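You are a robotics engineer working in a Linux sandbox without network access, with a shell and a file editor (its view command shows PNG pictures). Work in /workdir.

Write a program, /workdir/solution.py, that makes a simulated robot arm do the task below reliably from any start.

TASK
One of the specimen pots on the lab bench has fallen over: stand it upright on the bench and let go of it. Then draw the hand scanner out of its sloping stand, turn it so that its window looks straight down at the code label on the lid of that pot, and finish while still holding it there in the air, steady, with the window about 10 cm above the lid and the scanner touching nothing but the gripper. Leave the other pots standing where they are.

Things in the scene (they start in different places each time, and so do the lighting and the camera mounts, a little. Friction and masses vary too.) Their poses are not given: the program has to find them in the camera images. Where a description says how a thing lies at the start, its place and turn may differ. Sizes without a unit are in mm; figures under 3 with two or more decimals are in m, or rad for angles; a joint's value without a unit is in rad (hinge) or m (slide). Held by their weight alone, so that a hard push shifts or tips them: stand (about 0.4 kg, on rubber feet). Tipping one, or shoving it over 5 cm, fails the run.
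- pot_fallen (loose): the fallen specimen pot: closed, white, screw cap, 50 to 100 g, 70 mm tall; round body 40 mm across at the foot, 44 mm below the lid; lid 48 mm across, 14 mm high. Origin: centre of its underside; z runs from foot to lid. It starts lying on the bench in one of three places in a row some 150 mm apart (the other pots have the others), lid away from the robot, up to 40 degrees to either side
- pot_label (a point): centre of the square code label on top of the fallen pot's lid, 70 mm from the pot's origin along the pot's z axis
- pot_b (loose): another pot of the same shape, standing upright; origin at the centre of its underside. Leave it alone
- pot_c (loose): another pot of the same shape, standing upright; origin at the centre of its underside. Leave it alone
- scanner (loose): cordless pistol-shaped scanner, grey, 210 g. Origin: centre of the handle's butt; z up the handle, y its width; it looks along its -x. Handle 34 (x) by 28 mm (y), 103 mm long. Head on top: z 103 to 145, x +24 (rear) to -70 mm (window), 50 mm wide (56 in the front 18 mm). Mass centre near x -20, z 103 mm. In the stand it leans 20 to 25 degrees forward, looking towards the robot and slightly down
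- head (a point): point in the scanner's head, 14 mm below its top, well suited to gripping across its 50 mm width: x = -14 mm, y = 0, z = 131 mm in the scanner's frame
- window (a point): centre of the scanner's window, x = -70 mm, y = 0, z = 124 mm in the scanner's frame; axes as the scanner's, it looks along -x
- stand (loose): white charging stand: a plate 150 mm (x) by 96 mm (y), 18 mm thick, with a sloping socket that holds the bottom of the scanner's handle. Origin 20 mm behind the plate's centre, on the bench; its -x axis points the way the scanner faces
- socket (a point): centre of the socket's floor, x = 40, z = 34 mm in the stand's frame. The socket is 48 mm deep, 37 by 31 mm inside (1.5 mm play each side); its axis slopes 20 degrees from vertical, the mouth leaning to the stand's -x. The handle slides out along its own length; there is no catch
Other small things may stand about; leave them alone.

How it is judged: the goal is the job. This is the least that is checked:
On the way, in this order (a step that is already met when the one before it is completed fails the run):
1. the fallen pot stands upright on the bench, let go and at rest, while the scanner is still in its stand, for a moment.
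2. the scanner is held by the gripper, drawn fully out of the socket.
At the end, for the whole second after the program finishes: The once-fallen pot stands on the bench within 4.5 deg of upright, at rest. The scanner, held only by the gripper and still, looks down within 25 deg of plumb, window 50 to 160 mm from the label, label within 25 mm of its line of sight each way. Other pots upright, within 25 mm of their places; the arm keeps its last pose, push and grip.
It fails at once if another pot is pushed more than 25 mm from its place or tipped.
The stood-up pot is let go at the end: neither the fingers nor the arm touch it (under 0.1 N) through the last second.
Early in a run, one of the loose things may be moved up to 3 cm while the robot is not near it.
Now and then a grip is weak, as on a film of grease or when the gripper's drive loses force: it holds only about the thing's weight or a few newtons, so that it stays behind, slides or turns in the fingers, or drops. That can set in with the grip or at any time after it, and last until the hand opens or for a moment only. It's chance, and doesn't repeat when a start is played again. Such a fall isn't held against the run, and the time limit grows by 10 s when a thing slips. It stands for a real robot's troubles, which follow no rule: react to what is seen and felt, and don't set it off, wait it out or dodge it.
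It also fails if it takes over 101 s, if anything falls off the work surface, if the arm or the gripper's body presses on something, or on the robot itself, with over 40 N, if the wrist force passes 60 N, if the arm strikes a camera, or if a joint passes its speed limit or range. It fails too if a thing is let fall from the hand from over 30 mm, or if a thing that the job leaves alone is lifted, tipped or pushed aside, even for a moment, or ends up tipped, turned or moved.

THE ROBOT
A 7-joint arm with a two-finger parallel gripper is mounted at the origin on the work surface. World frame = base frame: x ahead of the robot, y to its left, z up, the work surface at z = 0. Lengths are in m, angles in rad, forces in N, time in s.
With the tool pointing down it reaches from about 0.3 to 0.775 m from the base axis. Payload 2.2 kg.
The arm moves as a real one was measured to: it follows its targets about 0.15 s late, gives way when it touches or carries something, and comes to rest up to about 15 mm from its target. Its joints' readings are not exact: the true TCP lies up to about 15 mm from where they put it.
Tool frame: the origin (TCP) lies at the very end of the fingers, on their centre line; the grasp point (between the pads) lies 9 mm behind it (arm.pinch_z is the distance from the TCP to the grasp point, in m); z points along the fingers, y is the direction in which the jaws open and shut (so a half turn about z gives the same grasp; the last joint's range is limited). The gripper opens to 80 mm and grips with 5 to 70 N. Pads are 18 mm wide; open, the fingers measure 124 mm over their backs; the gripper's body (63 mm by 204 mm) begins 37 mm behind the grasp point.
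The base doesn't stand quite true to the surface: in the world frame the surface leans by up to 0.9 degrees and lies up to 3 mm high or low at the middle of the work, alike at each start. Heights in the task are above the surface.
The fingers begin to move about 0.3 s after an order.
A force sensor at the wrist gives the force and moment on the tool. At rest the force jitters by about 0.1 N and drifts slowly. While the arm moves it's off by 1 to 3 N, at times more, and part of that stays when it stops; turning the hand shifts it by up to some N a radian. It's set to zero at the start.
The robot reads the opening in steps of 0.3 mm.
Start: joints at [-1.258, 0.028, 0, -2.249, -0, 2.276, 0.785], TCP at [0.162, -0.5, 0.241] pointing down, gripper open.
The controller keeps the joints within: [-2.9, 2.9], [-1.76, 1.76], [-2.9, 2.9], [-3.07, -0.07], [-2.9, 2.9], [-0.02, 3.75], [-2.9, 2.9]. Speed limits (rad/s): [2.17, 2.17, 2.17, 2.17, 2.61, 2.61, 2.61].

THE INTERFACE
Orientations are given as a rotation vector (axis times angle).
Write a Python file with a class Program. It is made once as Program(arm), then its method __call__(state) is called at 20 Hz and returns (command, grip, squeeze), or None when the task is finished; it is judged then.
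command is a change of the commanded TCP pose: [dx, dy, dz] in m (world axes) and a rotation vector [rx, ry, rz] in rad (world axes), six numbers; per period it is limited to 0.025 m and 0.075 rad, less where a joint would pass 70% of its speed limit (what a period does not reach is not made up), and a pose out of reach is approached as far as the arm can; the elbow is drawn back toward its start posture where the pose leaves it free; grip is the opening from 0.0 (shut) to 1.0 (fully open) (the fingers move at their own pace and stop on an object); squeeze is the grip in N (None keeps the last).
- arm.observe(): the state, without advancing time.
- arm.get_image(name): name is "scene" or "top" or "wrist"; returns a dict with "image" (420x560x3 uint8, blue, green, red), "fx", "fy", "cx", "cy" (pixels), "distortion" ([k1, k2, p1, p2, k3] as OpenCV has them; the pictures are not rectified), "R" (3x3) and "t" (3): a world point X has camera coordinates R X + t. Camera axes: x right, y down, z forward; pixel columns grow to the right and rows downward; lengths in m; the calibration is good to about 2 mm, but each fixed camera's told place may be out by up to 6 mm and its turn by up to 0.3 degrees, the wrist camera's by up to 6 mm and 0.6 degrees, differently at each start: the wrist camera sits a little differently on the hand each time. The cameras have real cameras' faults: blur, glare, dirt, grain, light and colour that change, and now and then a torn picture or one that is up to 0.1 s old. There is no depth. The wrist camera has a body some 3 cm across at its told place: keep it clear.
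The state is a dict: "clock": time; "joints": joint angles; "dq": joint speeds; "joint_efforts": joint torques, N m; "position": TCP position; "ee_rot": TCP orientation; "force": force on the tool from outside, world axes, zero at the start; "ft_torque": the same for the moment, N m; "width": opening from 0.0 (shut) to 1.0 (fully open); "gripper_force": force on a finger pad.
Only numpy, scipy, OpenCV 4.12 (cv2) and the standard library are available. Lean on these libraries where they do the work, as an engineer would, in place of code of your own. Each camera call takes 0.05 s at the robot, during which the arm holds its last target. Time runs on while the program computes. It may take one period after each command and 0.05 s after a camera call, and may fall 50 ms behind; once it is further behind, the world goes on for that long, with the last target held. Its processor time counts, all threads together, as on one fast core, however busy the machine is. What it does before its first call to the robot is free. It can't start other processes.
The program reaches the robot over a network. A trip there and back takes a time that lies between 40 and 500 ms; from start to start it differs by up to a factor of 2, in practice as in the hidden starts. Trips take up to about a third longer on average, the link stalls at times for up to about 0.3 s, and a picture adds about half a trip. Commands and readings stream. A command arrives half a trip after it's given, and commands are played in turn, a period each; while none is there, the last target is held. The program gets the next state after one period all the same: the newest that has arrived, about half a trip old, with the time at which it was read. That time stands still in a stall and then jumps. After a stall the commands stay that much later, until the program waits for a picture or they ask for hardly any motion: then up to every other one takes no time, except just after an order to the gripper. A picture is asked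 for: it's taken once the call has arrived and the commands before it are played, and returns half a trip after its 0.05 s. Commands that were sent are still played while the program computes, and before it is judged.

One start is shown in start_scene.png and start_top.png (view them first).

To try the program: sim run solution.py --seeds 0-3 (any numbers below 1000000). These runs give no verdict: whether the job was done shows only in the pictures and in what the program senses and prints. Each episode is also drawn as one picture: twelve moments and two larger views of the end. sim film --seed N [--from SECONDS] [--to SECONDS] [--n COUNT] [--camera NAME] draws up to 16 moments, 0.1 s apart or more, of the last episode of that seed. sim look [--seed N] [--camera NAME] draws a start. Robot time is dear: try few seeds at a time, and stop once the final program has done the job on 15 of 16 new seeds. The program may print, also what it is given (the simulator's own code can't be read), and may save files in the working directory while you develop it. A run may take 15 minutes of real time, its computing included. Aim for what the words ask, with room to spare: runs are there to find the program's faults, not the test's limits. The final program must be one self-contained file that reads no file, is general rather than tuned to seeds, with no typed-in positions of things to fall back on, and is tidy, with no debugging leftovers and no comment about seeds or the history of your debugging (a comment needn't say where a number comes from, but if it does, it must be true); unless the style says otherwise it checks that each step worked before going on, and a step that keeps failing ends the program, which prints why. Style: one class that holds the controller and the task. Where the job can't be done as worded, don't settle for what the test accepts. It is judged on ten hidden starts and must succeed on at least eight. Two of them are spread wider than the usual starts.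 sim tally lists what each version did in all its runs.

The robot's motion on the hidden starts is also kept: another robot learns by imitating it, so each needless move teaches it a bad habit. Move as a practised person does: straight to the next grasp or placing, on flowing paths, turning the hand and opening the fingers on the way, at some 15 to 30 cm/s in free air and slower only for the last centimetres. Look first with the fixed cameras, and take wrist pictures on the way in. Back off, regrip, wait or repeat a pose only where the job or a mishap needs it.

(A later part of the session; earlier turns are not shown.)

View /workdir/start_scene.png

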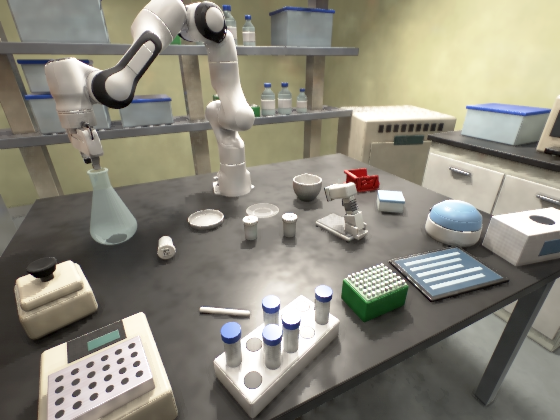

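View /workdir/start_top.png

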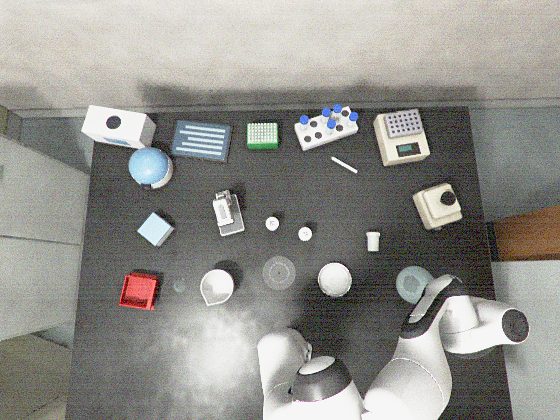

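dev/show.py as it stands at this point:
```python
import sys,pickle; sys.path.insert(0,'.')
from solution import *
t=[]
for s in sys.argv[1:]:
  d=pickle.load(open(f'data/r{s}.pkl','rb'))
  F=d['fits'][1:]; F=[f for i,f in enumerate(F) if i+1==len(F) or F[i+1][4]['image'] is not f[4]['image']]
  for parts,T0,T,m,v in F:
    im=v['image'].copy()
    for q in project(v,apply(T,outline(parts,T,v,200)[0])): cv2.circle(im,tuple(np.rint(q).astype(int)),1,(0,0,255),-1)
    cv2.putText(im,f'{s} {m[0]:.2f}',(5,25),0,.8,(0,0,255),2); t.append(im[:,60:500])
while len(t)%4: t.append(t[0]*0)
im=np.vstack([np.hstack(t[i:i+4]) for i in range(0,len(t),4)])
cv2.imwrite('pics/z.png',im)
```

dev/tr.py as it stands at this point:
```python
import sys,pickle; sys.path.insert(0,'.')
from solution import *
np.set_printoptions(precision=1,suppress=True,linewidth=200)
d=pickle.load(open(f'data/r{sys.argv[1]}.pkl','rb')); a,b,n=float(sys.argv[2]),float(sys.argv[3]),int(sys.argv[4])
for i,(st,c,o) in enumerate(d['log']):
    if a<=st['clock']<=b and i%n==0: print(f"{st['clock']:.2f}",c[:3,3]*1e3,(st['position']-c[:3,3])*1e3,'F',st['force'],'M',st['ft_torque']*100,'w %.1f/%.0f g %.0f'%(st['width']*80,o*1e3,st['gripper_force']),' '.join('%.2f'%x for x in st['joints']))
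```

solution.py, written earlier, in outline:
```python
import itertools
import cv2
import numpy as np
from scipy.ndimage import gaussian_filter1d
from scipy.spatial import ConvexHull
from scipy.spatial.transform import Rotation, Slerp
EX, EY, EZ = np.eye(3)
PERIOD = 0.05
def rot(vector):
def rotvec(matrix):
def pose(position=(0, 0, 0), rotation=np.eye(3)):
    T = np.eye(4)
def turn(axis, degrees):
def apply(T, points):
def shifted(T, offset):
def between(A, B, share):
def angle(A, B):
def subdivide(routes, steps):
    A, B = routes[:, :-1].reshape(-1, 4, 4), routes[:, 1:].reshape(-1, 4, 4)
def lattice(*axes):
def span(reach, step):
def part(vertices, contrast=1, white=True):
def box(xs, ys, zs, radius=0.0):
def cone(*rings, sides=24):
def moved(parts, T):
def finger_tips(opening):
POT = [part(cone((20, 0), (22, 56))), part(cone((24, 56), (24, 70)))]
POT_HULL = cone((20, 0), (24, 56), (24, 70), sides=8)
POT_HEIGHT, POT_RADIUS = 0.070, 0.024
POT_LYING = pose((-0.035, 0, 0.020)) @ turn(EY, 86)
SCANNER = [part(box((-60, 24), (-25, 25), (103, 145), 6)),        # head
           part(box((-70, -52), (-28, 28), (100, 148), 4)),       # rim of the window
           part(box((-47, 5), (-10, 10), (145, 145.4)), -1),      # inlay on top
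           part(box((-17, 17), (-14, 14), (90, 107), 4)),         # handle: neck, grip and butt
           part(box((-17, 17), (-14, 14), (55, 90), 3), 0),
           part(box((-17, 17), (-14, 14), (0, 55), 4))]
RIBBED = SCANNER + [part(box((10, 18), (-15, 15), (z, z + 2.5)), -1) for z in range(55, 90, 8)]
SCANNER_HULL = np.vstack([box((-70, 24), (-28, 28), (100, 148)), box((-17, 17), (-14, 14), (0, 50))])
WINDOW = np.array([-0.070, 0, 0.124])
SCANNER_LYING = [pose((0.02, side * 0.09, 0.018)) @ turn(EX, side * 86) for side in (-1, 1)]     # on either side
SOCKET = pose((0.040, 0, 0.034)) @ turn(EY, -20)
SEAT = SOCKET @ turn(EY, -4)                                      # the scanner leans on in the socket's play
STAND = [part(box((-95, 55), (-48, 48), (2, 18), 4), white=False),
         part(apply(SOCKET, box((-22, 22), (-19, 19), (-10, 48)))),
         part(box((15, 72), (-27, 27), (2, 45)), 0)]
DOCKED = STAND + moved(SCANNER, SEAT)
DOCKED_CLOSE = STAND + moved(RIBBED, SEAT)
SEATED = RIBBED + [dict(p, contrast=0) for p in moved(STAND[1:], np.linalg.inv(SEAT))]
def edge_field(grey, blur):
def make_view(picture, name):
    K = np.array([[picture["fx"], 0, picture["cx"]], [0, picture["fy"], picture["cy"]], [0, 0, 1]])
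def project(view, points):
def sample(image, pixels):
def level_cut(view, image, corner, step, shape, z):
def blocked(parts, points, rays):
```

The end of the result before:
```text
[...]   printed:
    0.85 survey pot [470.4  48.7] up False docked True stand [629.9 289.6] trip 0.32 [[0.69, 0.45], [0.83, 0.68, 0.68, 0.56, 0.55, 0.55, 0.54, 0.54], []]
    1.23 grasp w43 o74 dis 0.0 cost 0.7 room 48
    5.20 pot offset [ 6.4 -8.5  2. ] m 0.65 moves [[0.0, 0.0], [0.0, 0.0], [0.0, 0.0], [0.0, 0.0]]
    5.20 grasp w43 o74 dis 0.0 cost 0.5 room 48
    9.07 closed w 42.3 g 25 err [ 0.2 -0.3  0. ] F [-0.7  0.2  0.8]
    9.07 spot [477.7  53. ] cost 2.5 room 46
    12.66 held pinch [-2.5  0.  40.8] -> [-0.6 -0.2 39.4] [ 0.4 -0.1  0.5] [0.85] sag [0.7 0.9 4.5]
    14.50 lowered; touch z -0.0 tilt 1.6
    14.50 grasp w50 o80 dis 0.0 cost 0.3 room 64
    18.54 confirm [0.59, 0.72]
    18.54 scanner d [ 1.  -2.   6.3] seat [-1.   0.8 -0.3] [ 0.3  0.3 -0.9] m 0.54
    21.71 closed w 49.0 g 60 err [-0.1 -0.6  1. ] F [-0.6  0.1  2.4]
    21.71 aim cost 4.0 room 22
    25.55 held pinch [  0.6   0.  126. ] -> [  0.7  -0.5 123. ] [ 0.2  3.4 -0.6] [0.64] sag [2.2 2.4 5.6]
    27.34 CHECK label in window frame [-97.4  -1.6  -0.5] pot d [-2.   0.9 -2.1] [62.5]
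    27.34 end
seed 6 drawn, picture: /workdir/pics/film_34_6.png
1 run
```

```bash
cd /workdir; sim film --seed 19 --from 9.5 --to 25.5 --n 16 --camera scene; python3 dev/show.py 19; cat > dev/a.py <<'E'
import sys,pickle; sys.path.insert(0,'.')
from solution import *
np.set_printoptions(precision=2,suppress=True,linewidth=200)
rng=np.random.default_rng(0); dq=rng.normal(size=(500,7))*.008
def lab(q,P):  # where a point fixed in the tool frame truly is, minus reading
    T=link_frames(q[None])[0,6]@TOOL; p=apply(np.linalg.inv(T),P)
    return apply(link_frames(q+dq)[:,6]@TOOL,p[None])[:,0]-P
for s in (19,3,1,6):
    d=pickle.load(open(f'data/r{s}.pkl','rb')); ev=d['ev']
    i=[k for k,a in ev if 'lowered' in a[0]][-1]; j=[k for k,a in ev if 'held' in a[0]][-1]
    qa,qb,qc=d['log'][i][0]['joints'],d['log'][j][0]['joints'],d['log'][-1][0]['joints']; P=apply(d['pot'],EZ*.07)+d['offset']
    rms=lambda e:np.sqrt((e[:,:2]**2).sum(1).mean())*1e3
    print(s,qa,qb,'abs %.1f place-aim %.1f aim-check %.1f'%(rms(lab(qa,P)),rms(lab(qa,P)-lab(qb,P)),rms(lab(qc,P)-lab(qb,P))))
E
python3 dev/a.py; python3 dev/tr.py 19 13.4 18.2 3 | cut -c1-110
```

View /workdir/pics/z.png

```text
picture: /workdir/pics/part_0_19.png
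19 [-1.18  0.68  0.44 -2.12  0.89  2.19 -1.79] [-0.4   0.53 -0.12 -1.59  0.09  1.28 -2.33] abs 7.7 place-aim 4.4 aim-check 1.5
3 [-1.24  0.84  0.41 -1.83  0.53  1.91 -1.75] [-0.55  0.56 -0.06 -1.52  0.01  1.25 -2.36] abs 7.6 place-aim 4.0 aim-check 1.5
1 [-1.1   0.71  0.36 -2.05  0.93  2.14 -1.79] [-0.54  0.55 -0.05 -1.56  0.3   1.29 -2.06] abs 7.8 place-aim 3.9 aim-check 1.5
6 [-0.61  0.63  0.4  -2.2   0.98  2.19 -1.85] [-0.1   0.04 -0.09 -2.34  0.93  1.99 -1.54] abs 7.6 place-aim 2.8 aim-check 1.7
13.71 [ 377.5 -352.3  114.8] [ 1.9 -1.2 -1.7] F [ 0.  -0.  -0.2] M [-37.7 -58.2  -0.2] w 74.1/74 g 0 -0.85 0.4
13.85 [ 382.8 -345.4  102.1] [-3.3 -8.1 10.9] F [ 0.1  0.1 -0.1] M [-37.3 -58.   -1.7] w 74.1/74 g 0 -0.85 0.4
14.00 [ 390.1 -336.3   80.1] [-10.9 -17.3  32.8] F [-0.1 -0.1 -0.1] M [-38.2 -59.3   0.7] w 74.1/74 g 0 -0.84 
14.16 [ 393.8 -333.3   57.5] [-13.3 -17.9  53.8] F [-0.  -0.4  0.6] M [-40.2 -53.1   0.3] w 74.1/74 g 0 -0.83 
14.28 [ 395.1 -333.6   39.2] [-11.8 -10.1  63.8] F [ 0.2 -0.1  0.6] M [-33.  -51.8  -0.1] w 74.1/74 g 0 -0.81 
14.45 [ 395.9 -333.9   27.7] [-5.9  1.  48.8] F [ 0.1 -0.4  0.2] M [-33.4 -65.6  -4.9] w 74.1/74 g 0 -0.79 0.5
14.61 [ 396.3 -334.1   21.4] [-5.8  3.9 29.3] F [ 0.3  1.1 -0.8] M [-33.5 -64.4  -2. ] w 74.1/74 g 0 -0.77 0.6
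14.76 [ 396.4 -334.1   19.5] [-7.1  2.7 14.7] F [-0.6 -0.  -0.6] M [-39.2 -60.1  -0.7] w 74.1/74 g 0 -0.77 0.6
14.79 [ 396.4 -334.1   19.5] [-6.9  2.3 12.4] F [-0.4 -0.   0. ] M [-37.6 -61.2  -0.2] w 74.1/74 g 0 -0.77 0.6
15.05 [ 396.4 -334.1   19.5] [-4.8  1.2  2.6] F [ 0.2  0.2 -0.1] M [-36.3 -63.   -1.8] w 74.1/74 g 0 -0.75 0.6
15.20 [ 396.4 -334.1   19.5] [-4.3  1.   1.7] F [-0.1  0.2 -0.2] M [-35.1 -62.1  -0.7] w 74.1/74 g 0 -0.75 0.6
15.30 [ 400.6 -334.5   16.2] [-8.3  1.   5.1] F [ 0.   0.  -0.1] M [-36.7 -62.3  -1.4] w 74.1/74 g 0 -0.74 0.6
15.30 [ 402.4 -334.7   14.8] [-10.1   1.2   6.5] F [ 0.   0.  -0.1] M [-36.7 -62.3  -1.4] w 74.1/74 g 0 -0.74 
15.64 [ 402.4 -334.7   14.8] [-10.1   1.3   6.4] F [ 0.   0.  -0.1] M [-35.4 -60.2  -1.4] w 74.1/74 g 0 -0.73 
15.80 [ 404.3 -334.8   13.2] [-11.9   1.5   8. ] F [-0.2  0.  -0.1] M [-35.4 -59.3   0.3] w 74.1/74 g 0 -0.73 
15.96 [ 408.2 -335.1   10.1] [-12.7   1.8  10.1] F [-0.  -0.3  0. ] M [-35.7 -58.9  -0.8] w 74.1/74 g 0 -0.73 
16.09 [ 408.2 -335.1   10.1] [-10.1   1.9   7.5] F [ 0.4  0.5 -0.4] M [-35.7 -63.2  -2. ] w 74.1/74 g 0 -0.72 
16.26 [ 408.2 -335.1   10.1] [-9.8  1.3  6.1] F [-0.2  0.3 -0. ] M [-35.4 -60.5  -0.8] w 74.1/74 g 0 -0.71 0.6
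16.41 [ 408.2 -335.1   10.1] [-8.1  1.1  5.9] F [-0.8  0.   0.2] M [-35.1 -58.7  -1.4] w 74.1/74 g 0 -0.71 0.6
16.53 [ 408.2 -335.1   10.1] [-4.8  1.4  3.7] F [ 0.5  0.1 -0.2] M [-34.7 -62.2  -2.9] w 74.1/74 g 0 -0.70 0.7
16.69 [ 407.9 -335.1   10.3] [-3.5  1.2  1.1] F [ 0.   0.2 -0.2] M [-35.1 -61.8  -1.3] w 74.1/74 g 0 -0.70 0.7
16.84 [ 404.3 -335.2   13. ] [ 0.   0.6 -1.6] F [-0.4 -0.1 -0.1] M [-34.9 -60.6  -0.1] w 74.1/74 g 0 -0.70 0.7
17.00 [ 404.3 -335.2   13. ] [ 0.2  0.5 -1.5] F [-0.1  0.2 -0.1] M [-34.5 -59.9   0.7] w 74.1/0 g 0 -0.69 0.71
17.16 [ 404.3 -335.2   13. ] [ 0.3  0.6 -1.5] F [-0.1  0.   0.1] M [-34.9 -60.1   0.1] w 74.1/0 g 0 -0.69 0.71
17.29 [ 404.3 -335.2   13. ] [ 0.1  0.4 -1.5] F [ 0.   0.2 -0.1] M [-33.8 -61.3  -1.8] w 74.1/0 g 0 -0.69 0.71
17.46 [ 404.3 -335.2   13. ] [-1.4 -1.3 -1.5] F [-0.3 -0.1 -0.1] M [-36.3 -59.4  -0.6] w 74.1/0 g 0 -0.69 0.71
17.61 [ 404.3 -335.2   13. ] [-1.5 -1.5 -1.5] F [-0.1  0.  -0.4] M [-35.4 -61.4  -1.6] w 74.1/0 g 0 -0.69 0.71
17.74 [ 404.3 -335.2   13. ] [-1.3 -1.2 -1.5] F [-0.1  0.2 -0.2] M [-35.1 -60.2  -1.8] w 68.7/0 g 0 -0.69 0.71
17.89 [ 404.3 -335.2   13. ] [-1.2 -1.1 -1.5] F [0.  0.3 0. ] M [-30.3 -63.1  -4.2] w 54.4/0 g 0 -0.68 0.71 0.
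18.05 [ 404.3 -335.2   13. ] [-1.2 -1.  -1.5] F [ 0.2  0.1 -0.1] M [-33.1 -65.4  -1.7] w 42.3/0 g 29 -0.68 0.7
18.20 [ 404.3 -335.2   14.4] [-1.2 -1.  -2.9] F [ 0.1  0.  -0.1] M [-33.9 -63.6  -2.4] w 42.3/0 g 29 -0.68 0.7
```

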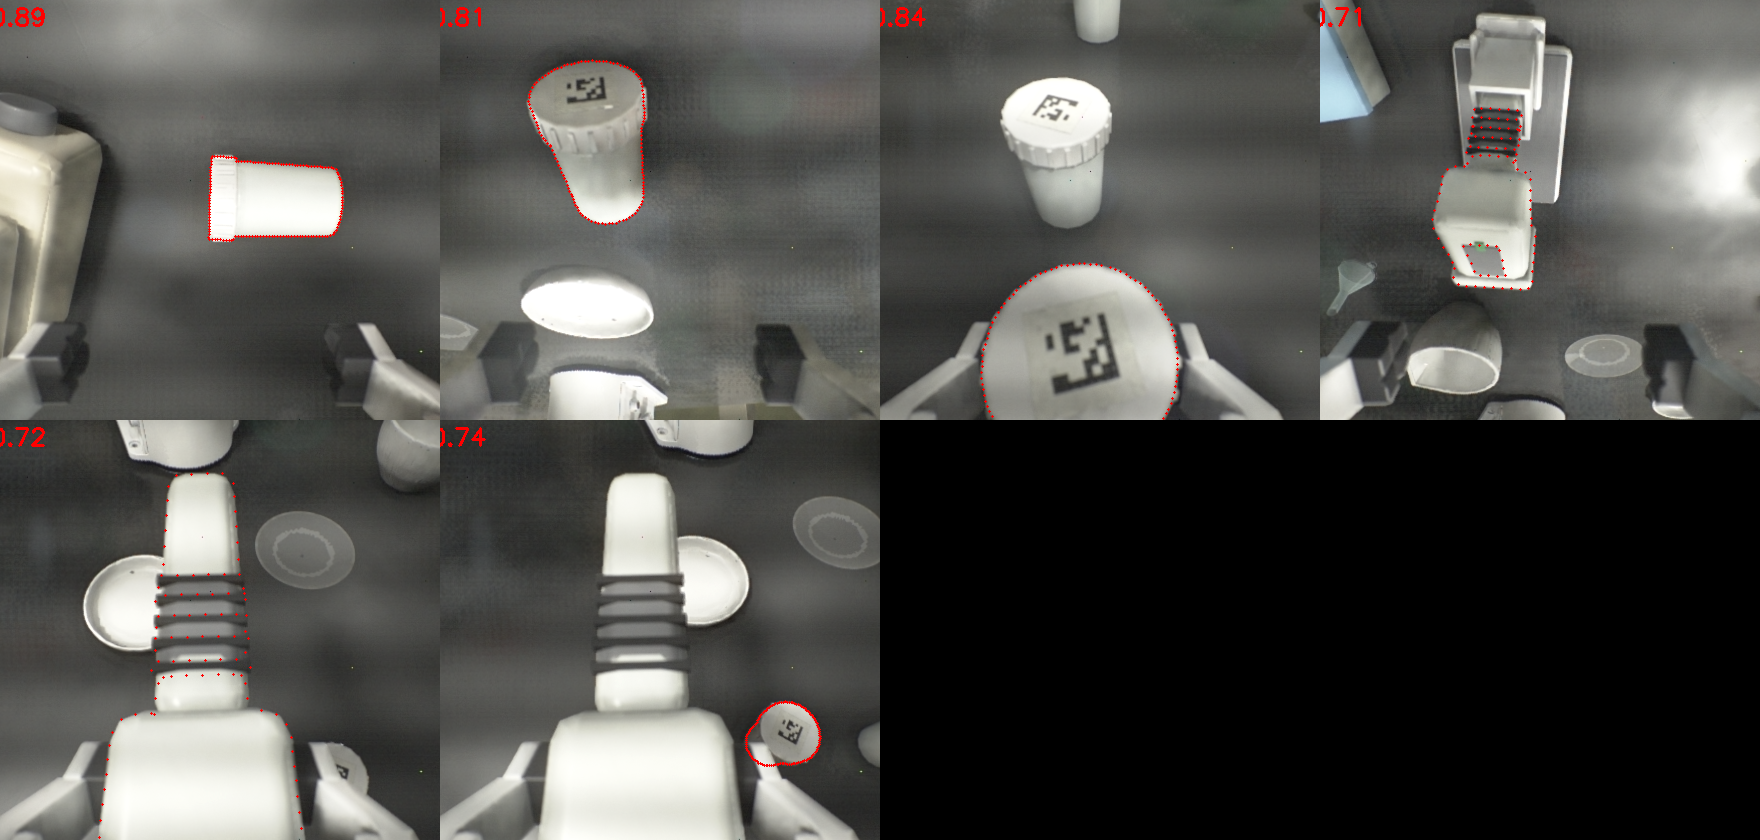

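```bash
cd /workdir; sim film --seed 19 --from 22.2 --to 25.2 --n 12 --camera wrist; cat > dev/a.py <<'E'
import sys,pickle; sys.path.insert(0,'.')
from solution import *
np.set_printoptions(precision=1,suppress=True,linewidth=200)
def view(v,b=.8,c=1.2):
    g=cv2.cvtColor(v['image'].astype(np.float32),cv2.COLOR_BGR2GRAY); return dict(v,grey=g,edges=edge_field(g,b),coarse=edge_field(g,c),shift=.01)
g=span(.033,.003)
def loc(v,T): 
    P,m=fit(POT,slide(POT,[T],v,lattice(g,g,[0])),[v],(.01,.01,.0001,.001,.001,.001),(3,2,1.5)); return (P-T)[:2,3]*1e3,round(m[0],2)
for s in (19,3,1,6,8,16,9,4):
    d=pickle.load(open(f'data/r{s}.pkl','rb'))
    sc=view([p[2] for p in d['pics'] if p[0]=='scene'][-1]); tops=[p[2] for p in d['pics'] if p[0]=='top']
    print(s,'off',d['offset']*1e3,'scene',[loc(sc,T) for T in d['standing']], 'top',loc(view(tops[-1]),d['pot']) if len(tops)>1 else '')
E
python3 dev/a.py; python3 dev/tr.py 19 21.5 24.6 2 | cut -c1-150
```

```text
picture: /workdir/pics/part_1_19.png
19 off [-10.6 -12.   -2.5] scene [(array([-4.6, -3.6]), np.float64(0.84)), (array([-6.8, -1.4]), np.float64(0.84)), (array([-22.5,  -7.5]), np.float64(0.81))] top 
3 off [  6.  -11.7   4.1] scene [(array([3.3, 2.5]), np.float64(0.85)), (array([1.2, 1.7]), np.float64(0.83)), (array([24.3, -8.3]), np.float64(0.86))] top 
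1 off [  7.  -16.5   1.7] scene [(array([ 12.9, -12.1]), np.float64(0.37)), (array([9. , 1.4]), np.float64(0.29)), (array([ 24.5, -14.5]), np.float64(0.61))] top (array([ 6.2, -2.2]), np.float64(0.88))
6 off [ 6.4 -8.5  2. ] scene [(array([-1.2,  2.9]), np.float64(0.4)), (array([-32.9,  37.5]), np.float64(0.27)), (array([ 7. , -4.1]), np.float64(0.6))] top 
8 off [ 1.2 -7.4  1.3] scene [(array([14.6, -2.7]), np.float64(0.79)), (array([16.4,  0.8]), np.float64(0.65)), (array([19.7, -7.4]), np.float64(0.79))] top 
16 off [ 1.2 -6.3  1.8] scene [(array([13.6,  3.2]), np.float64(0.77)), (array([16.3,  4.6]), np.float64(0.75)), (array([9.3, 3.8]), np.float64(0.61))] top 
9 off [  3.4 -13.4   6.2] scene [(array([ 3.5, -1.9]), np.float64(0.8)), (array([-3.5, -0.9]), np.float64(0.77)), (array([-1.5, -2.6]), np.float64(0.5))] top 
4 off [  6.  -11.9   2.5] scene [(array([-5.1,  5.2]), np.float64(0.75)), (array([  5.2, -13.5]), np.float64(0.28)), (array([ 1.8, -5.1]), np.float64(0.38))] top (array([ 3. , -7.4]), np.float64(0.9))
21.62 [ 458.1 -227.1   50.4] [-1.3 -1.2 -2.6] F [-0.1 -0.1 -1.2] M [-121.9   77.     0.7] w 42.3/0 g 29 -1.18 0.65 0.44 -2.13 0.89 2.19 -1.77
21.70 [ 458.1 -227.1   47.9] [-1.3 -1.2 -0.1] F [-0.1 -0.1 -1. ] M [-121.7   77.1   -0.4] w 42.3/0 g 29 -1.18 0.65 0.44 -2.13 0.89 2.19 -1.77
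21.82 [ 458.1 -227.1   45.4] [-1.3 -1.2  2.4] F [-0.1 -0.2 -1.2] M [-122.9   77.8   -0.7] w 42.3/0 g 29 -1.18 0.65 0.44 -2.13 0.89 2.19 -1.77
21.91 [ 458.1 -227.1   42.9] [-1.3 -1.2  4.9] F [-0.1 -0.2 -1.1] M [-123.5   78.1   -1.6] w 42.3/0 g 29 -1.18 0.65 0.44 -2.13 0.89 2.19 -1.77
22.02 [ 458.1 -227.1   40.4] [-1.3 -1.2  7.4] F [-0.  -0.2 -1. ] M [-121.9   77.    -1.1] w 42.3/0 g 29 -1.18 0.65 0.44 -2.13 0.89 2.19 -1.77
22.10 [ 458.1 -227.1   37.9] [-1.4 -1.   9.6] F [ 0.  -0.1 -1.1] M [-122.    76.8   -1.9] w 42.3/0 g 29 -1.18 0.65 0.44 -2.13 0.89 2.19 -1.77
22.21 [ 458.1 -227.1   35.4] [-1.8  0.  10.7] F [ 0.3 -0.4 -1.1] M [-122.6   76.8   -1.4] w 42.3/0 g 29 -1.18 0.66 0.44 -2.13 0.89 2.19 -1.77
22.32 [ 458.1 -227.1   32.9] [-2.4  1.6 10.9] F [ 0.1  0.  -1.1] M [-122.4   76.1   -0.8] w 42.3/0 g 29 -1.18 0.66 0.44 -2.13 0.89 2.19 -1.77
22.42 [ 458.1 -227.1   30.4] [-2.8  2.8 11.3] F [ 0.  -0.3 -1. ] M [-124.4   78.8   -0.4] w 42.3/0 g 29 -1.18 0.67 0.44 -2.13 0.89 2.19 -1.78
22.52 [ 458.1 -227.1   27.9] [-2.8  3.1 11.8] F [ 0.   0.1 -1.2] M [-125.1   77.5   -0.4] w 42.3/0 g 29 -1.18 0.68 0.44 -2.13 0.89 2.19 -1.78
22.62 [ 458.1 -227.1   26.6] [-2.7  2.9 11.1] F [-1.3  1.9  7.4] M [34.   5.  31.6] w 42.3/73 g 28 -1.18 0.68 0.44 -2.13 0.89 2.19 -1.78
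22.72 [ 458.1 -227.1   35.9] [-2.3  2.7  1.9] F [-0.9  0.6  3.9] M [-40.7  41.5  19.5] w 42.3/73 g 28 -1.18 0.68 0.44 -2.12 0.89 2.19 -1.78
22.82 [ 458.1 -227.1   39.5] [-2.3  2.8 -1.9] F [-1.5  1.6  8.2] M [27.9 11.5 34.6] w 42.3/73 g 28 -1.18 0.68 0.44 -2.12 0.89 2.19 -1.78
22.92 [ 458.1 -227.1   39.5] [-2.3  2.8 -2. ] F [-2.   1.7 10.5] M [62.2 -5.5 42.3] w 42.3/73 g 28 -1.18 0.68 0.44 -2.12 0.89 2.19 -1.79
23.02 [ 458.1 -227.1   39.5] [-2.3  2.8 -2. ] F [-2.4  1.9  9.5] M [50.6  8.  52.8] w 42.3/73 g 28 -1.18 0.68 0.44 -2.12 0.89 2.19 -1.79
23.12 [ 458.1 -227.1   39.5] [-1.6  2.  -1.5] F [ 0.2 -0.3 -0.9] M [-126.7   75.1   -1.9] w 42.3/73 g 28 -1.18 0.68 0.44 -2.12 0.89 2.19 -1.79
23.22 [ 458.1 -227.1   39.5] [-1.3  1.2 -1.3] F [ 0.1 -0.2 -0.7] M [-120.6   72.    -1.5] w 48.3/73 g 0 -1.18 0.68 0.44 -2.12 0.89 2.19 -1.79
23.32 [ 458.1 -227.2   39.7] [-1.2  1.1 -1.4] F [-0.   0.  -0.6] M [-119.2   73.3   -2.9] w 57.9/73 g 0 -1.18 0.68 0.44 -2.12 0.89 2.19 -1.79
23.40 [ 457.5 -228.1   42.2] [-0.6  2.1 -3.8] F [-0.1 -0.  -0.7] M [-119.8   72.5   -2.8] w 66.1/73 g 0 -1.18 0.68 0.44 -2.12 0.89 2.19 -1.79
23.51 [ 455.7 -231.2   50. ] [  1.2   5.1 -11.6] F [-0.  -0.1 -0.7] M [-120.6   72.    -2.5] w 72.2/73 g 0 -1.18 0.68 0.44 -2.12 0.89 2.19 -1.79
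23.61 [ 452.5 -236.7   64. ] [  4.4  10.6 -25.6] F [-0.  -0.1 -0.8] M [-121.4   72.6   -3.4] w 72.8/73 g 0 -1.18 0.68 0.44 -2.12 0.89 2.19 -1.79
23.71 [ 448.4 -243.7   82.2] [  8.5  17.6 -43.8] F [ 0.1  0.1 -0.8] M [-118.9   72.4   -0.5] w 73.1/73 g 0 -1.18 0.68 0.44 -2.12 0.89 2.19 -1.79
23.82 [ 444.1 -250.6  102.5] [ 13.1  23.  -63.7] F [-0.3  0.2 -0.8] M [-115.8   75.6    3.1] w 73.1/73 g 0 -1.18 0.68 0.44 -2.12 0.89 2.19 -1.79
23.92 [ 441.3 -252.2  121.7] [ 16.1  20.1 -79.8] F [-0.1 -0.1 -1.3] M [-119.5   80.7    2.9] w 73.1/73 g 0 -1.19 0.68 0.44 -2.12 0.89 2.19 -1.79
24.02 [ 442.  -242.6  135.8] [ 15.2   3.5 -83. ] F [ 0.6  1.2 -1.6] M [-118.5   79.     3.8] w 73.1/73 g 0 -1.20 0.66 0.44 -2.12 0.89 2.17 -1.79
24.11 [ 446.1 -222.2  144. ] [  9.8 -25.6 -73.9] F [ 0.5 -0.4 -1.3] M [-115.3   76.4   -0.6] w 73.1/73 g 0 -1.22 0.62 0.44 -2.12 0.89 2.13 -1.78
24.20 [ 451.8 -196.9  149.4] [  1.8 -60.2 -58.1] F [ 0.3 -0.6 -0.6] M [-112.7   73.8   -3.6] w 73.1/73 g 0 -1.23 0.58 0.44 -2.12 0.88 2.09 -1.76
24.31 [ 457.6 -171.1  154.5] [ -6.8 -91.6 -39.1] F [-0.4 -2.1 -0.1] M [-110.5   71.7   -6.5] w 73.1/73 g 0 -1.25 0.52 0.44 -2.13 0.88 2.05 -1.73
24.40 [ 463.4 -145.3  159.6] [ -13.3 -110.3  -29.3] F [-0.5 -3.6  0.2] M [-121.5   70.   -12.4] w 73.1/73 g 0 -1.25 0.47 0.46 -2.16 0.88 2.05 -1.70
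24.48 [ 469.2 -119.4  164.7] [ -17.3 -117.3  -24. ] F [-1.1 -2.   0.2] M [-105.5   70.2    1.4] w 73.1/73 g 0 -1.24 0.42 0.48 -2.19 0.89 2.05 -1.67
```

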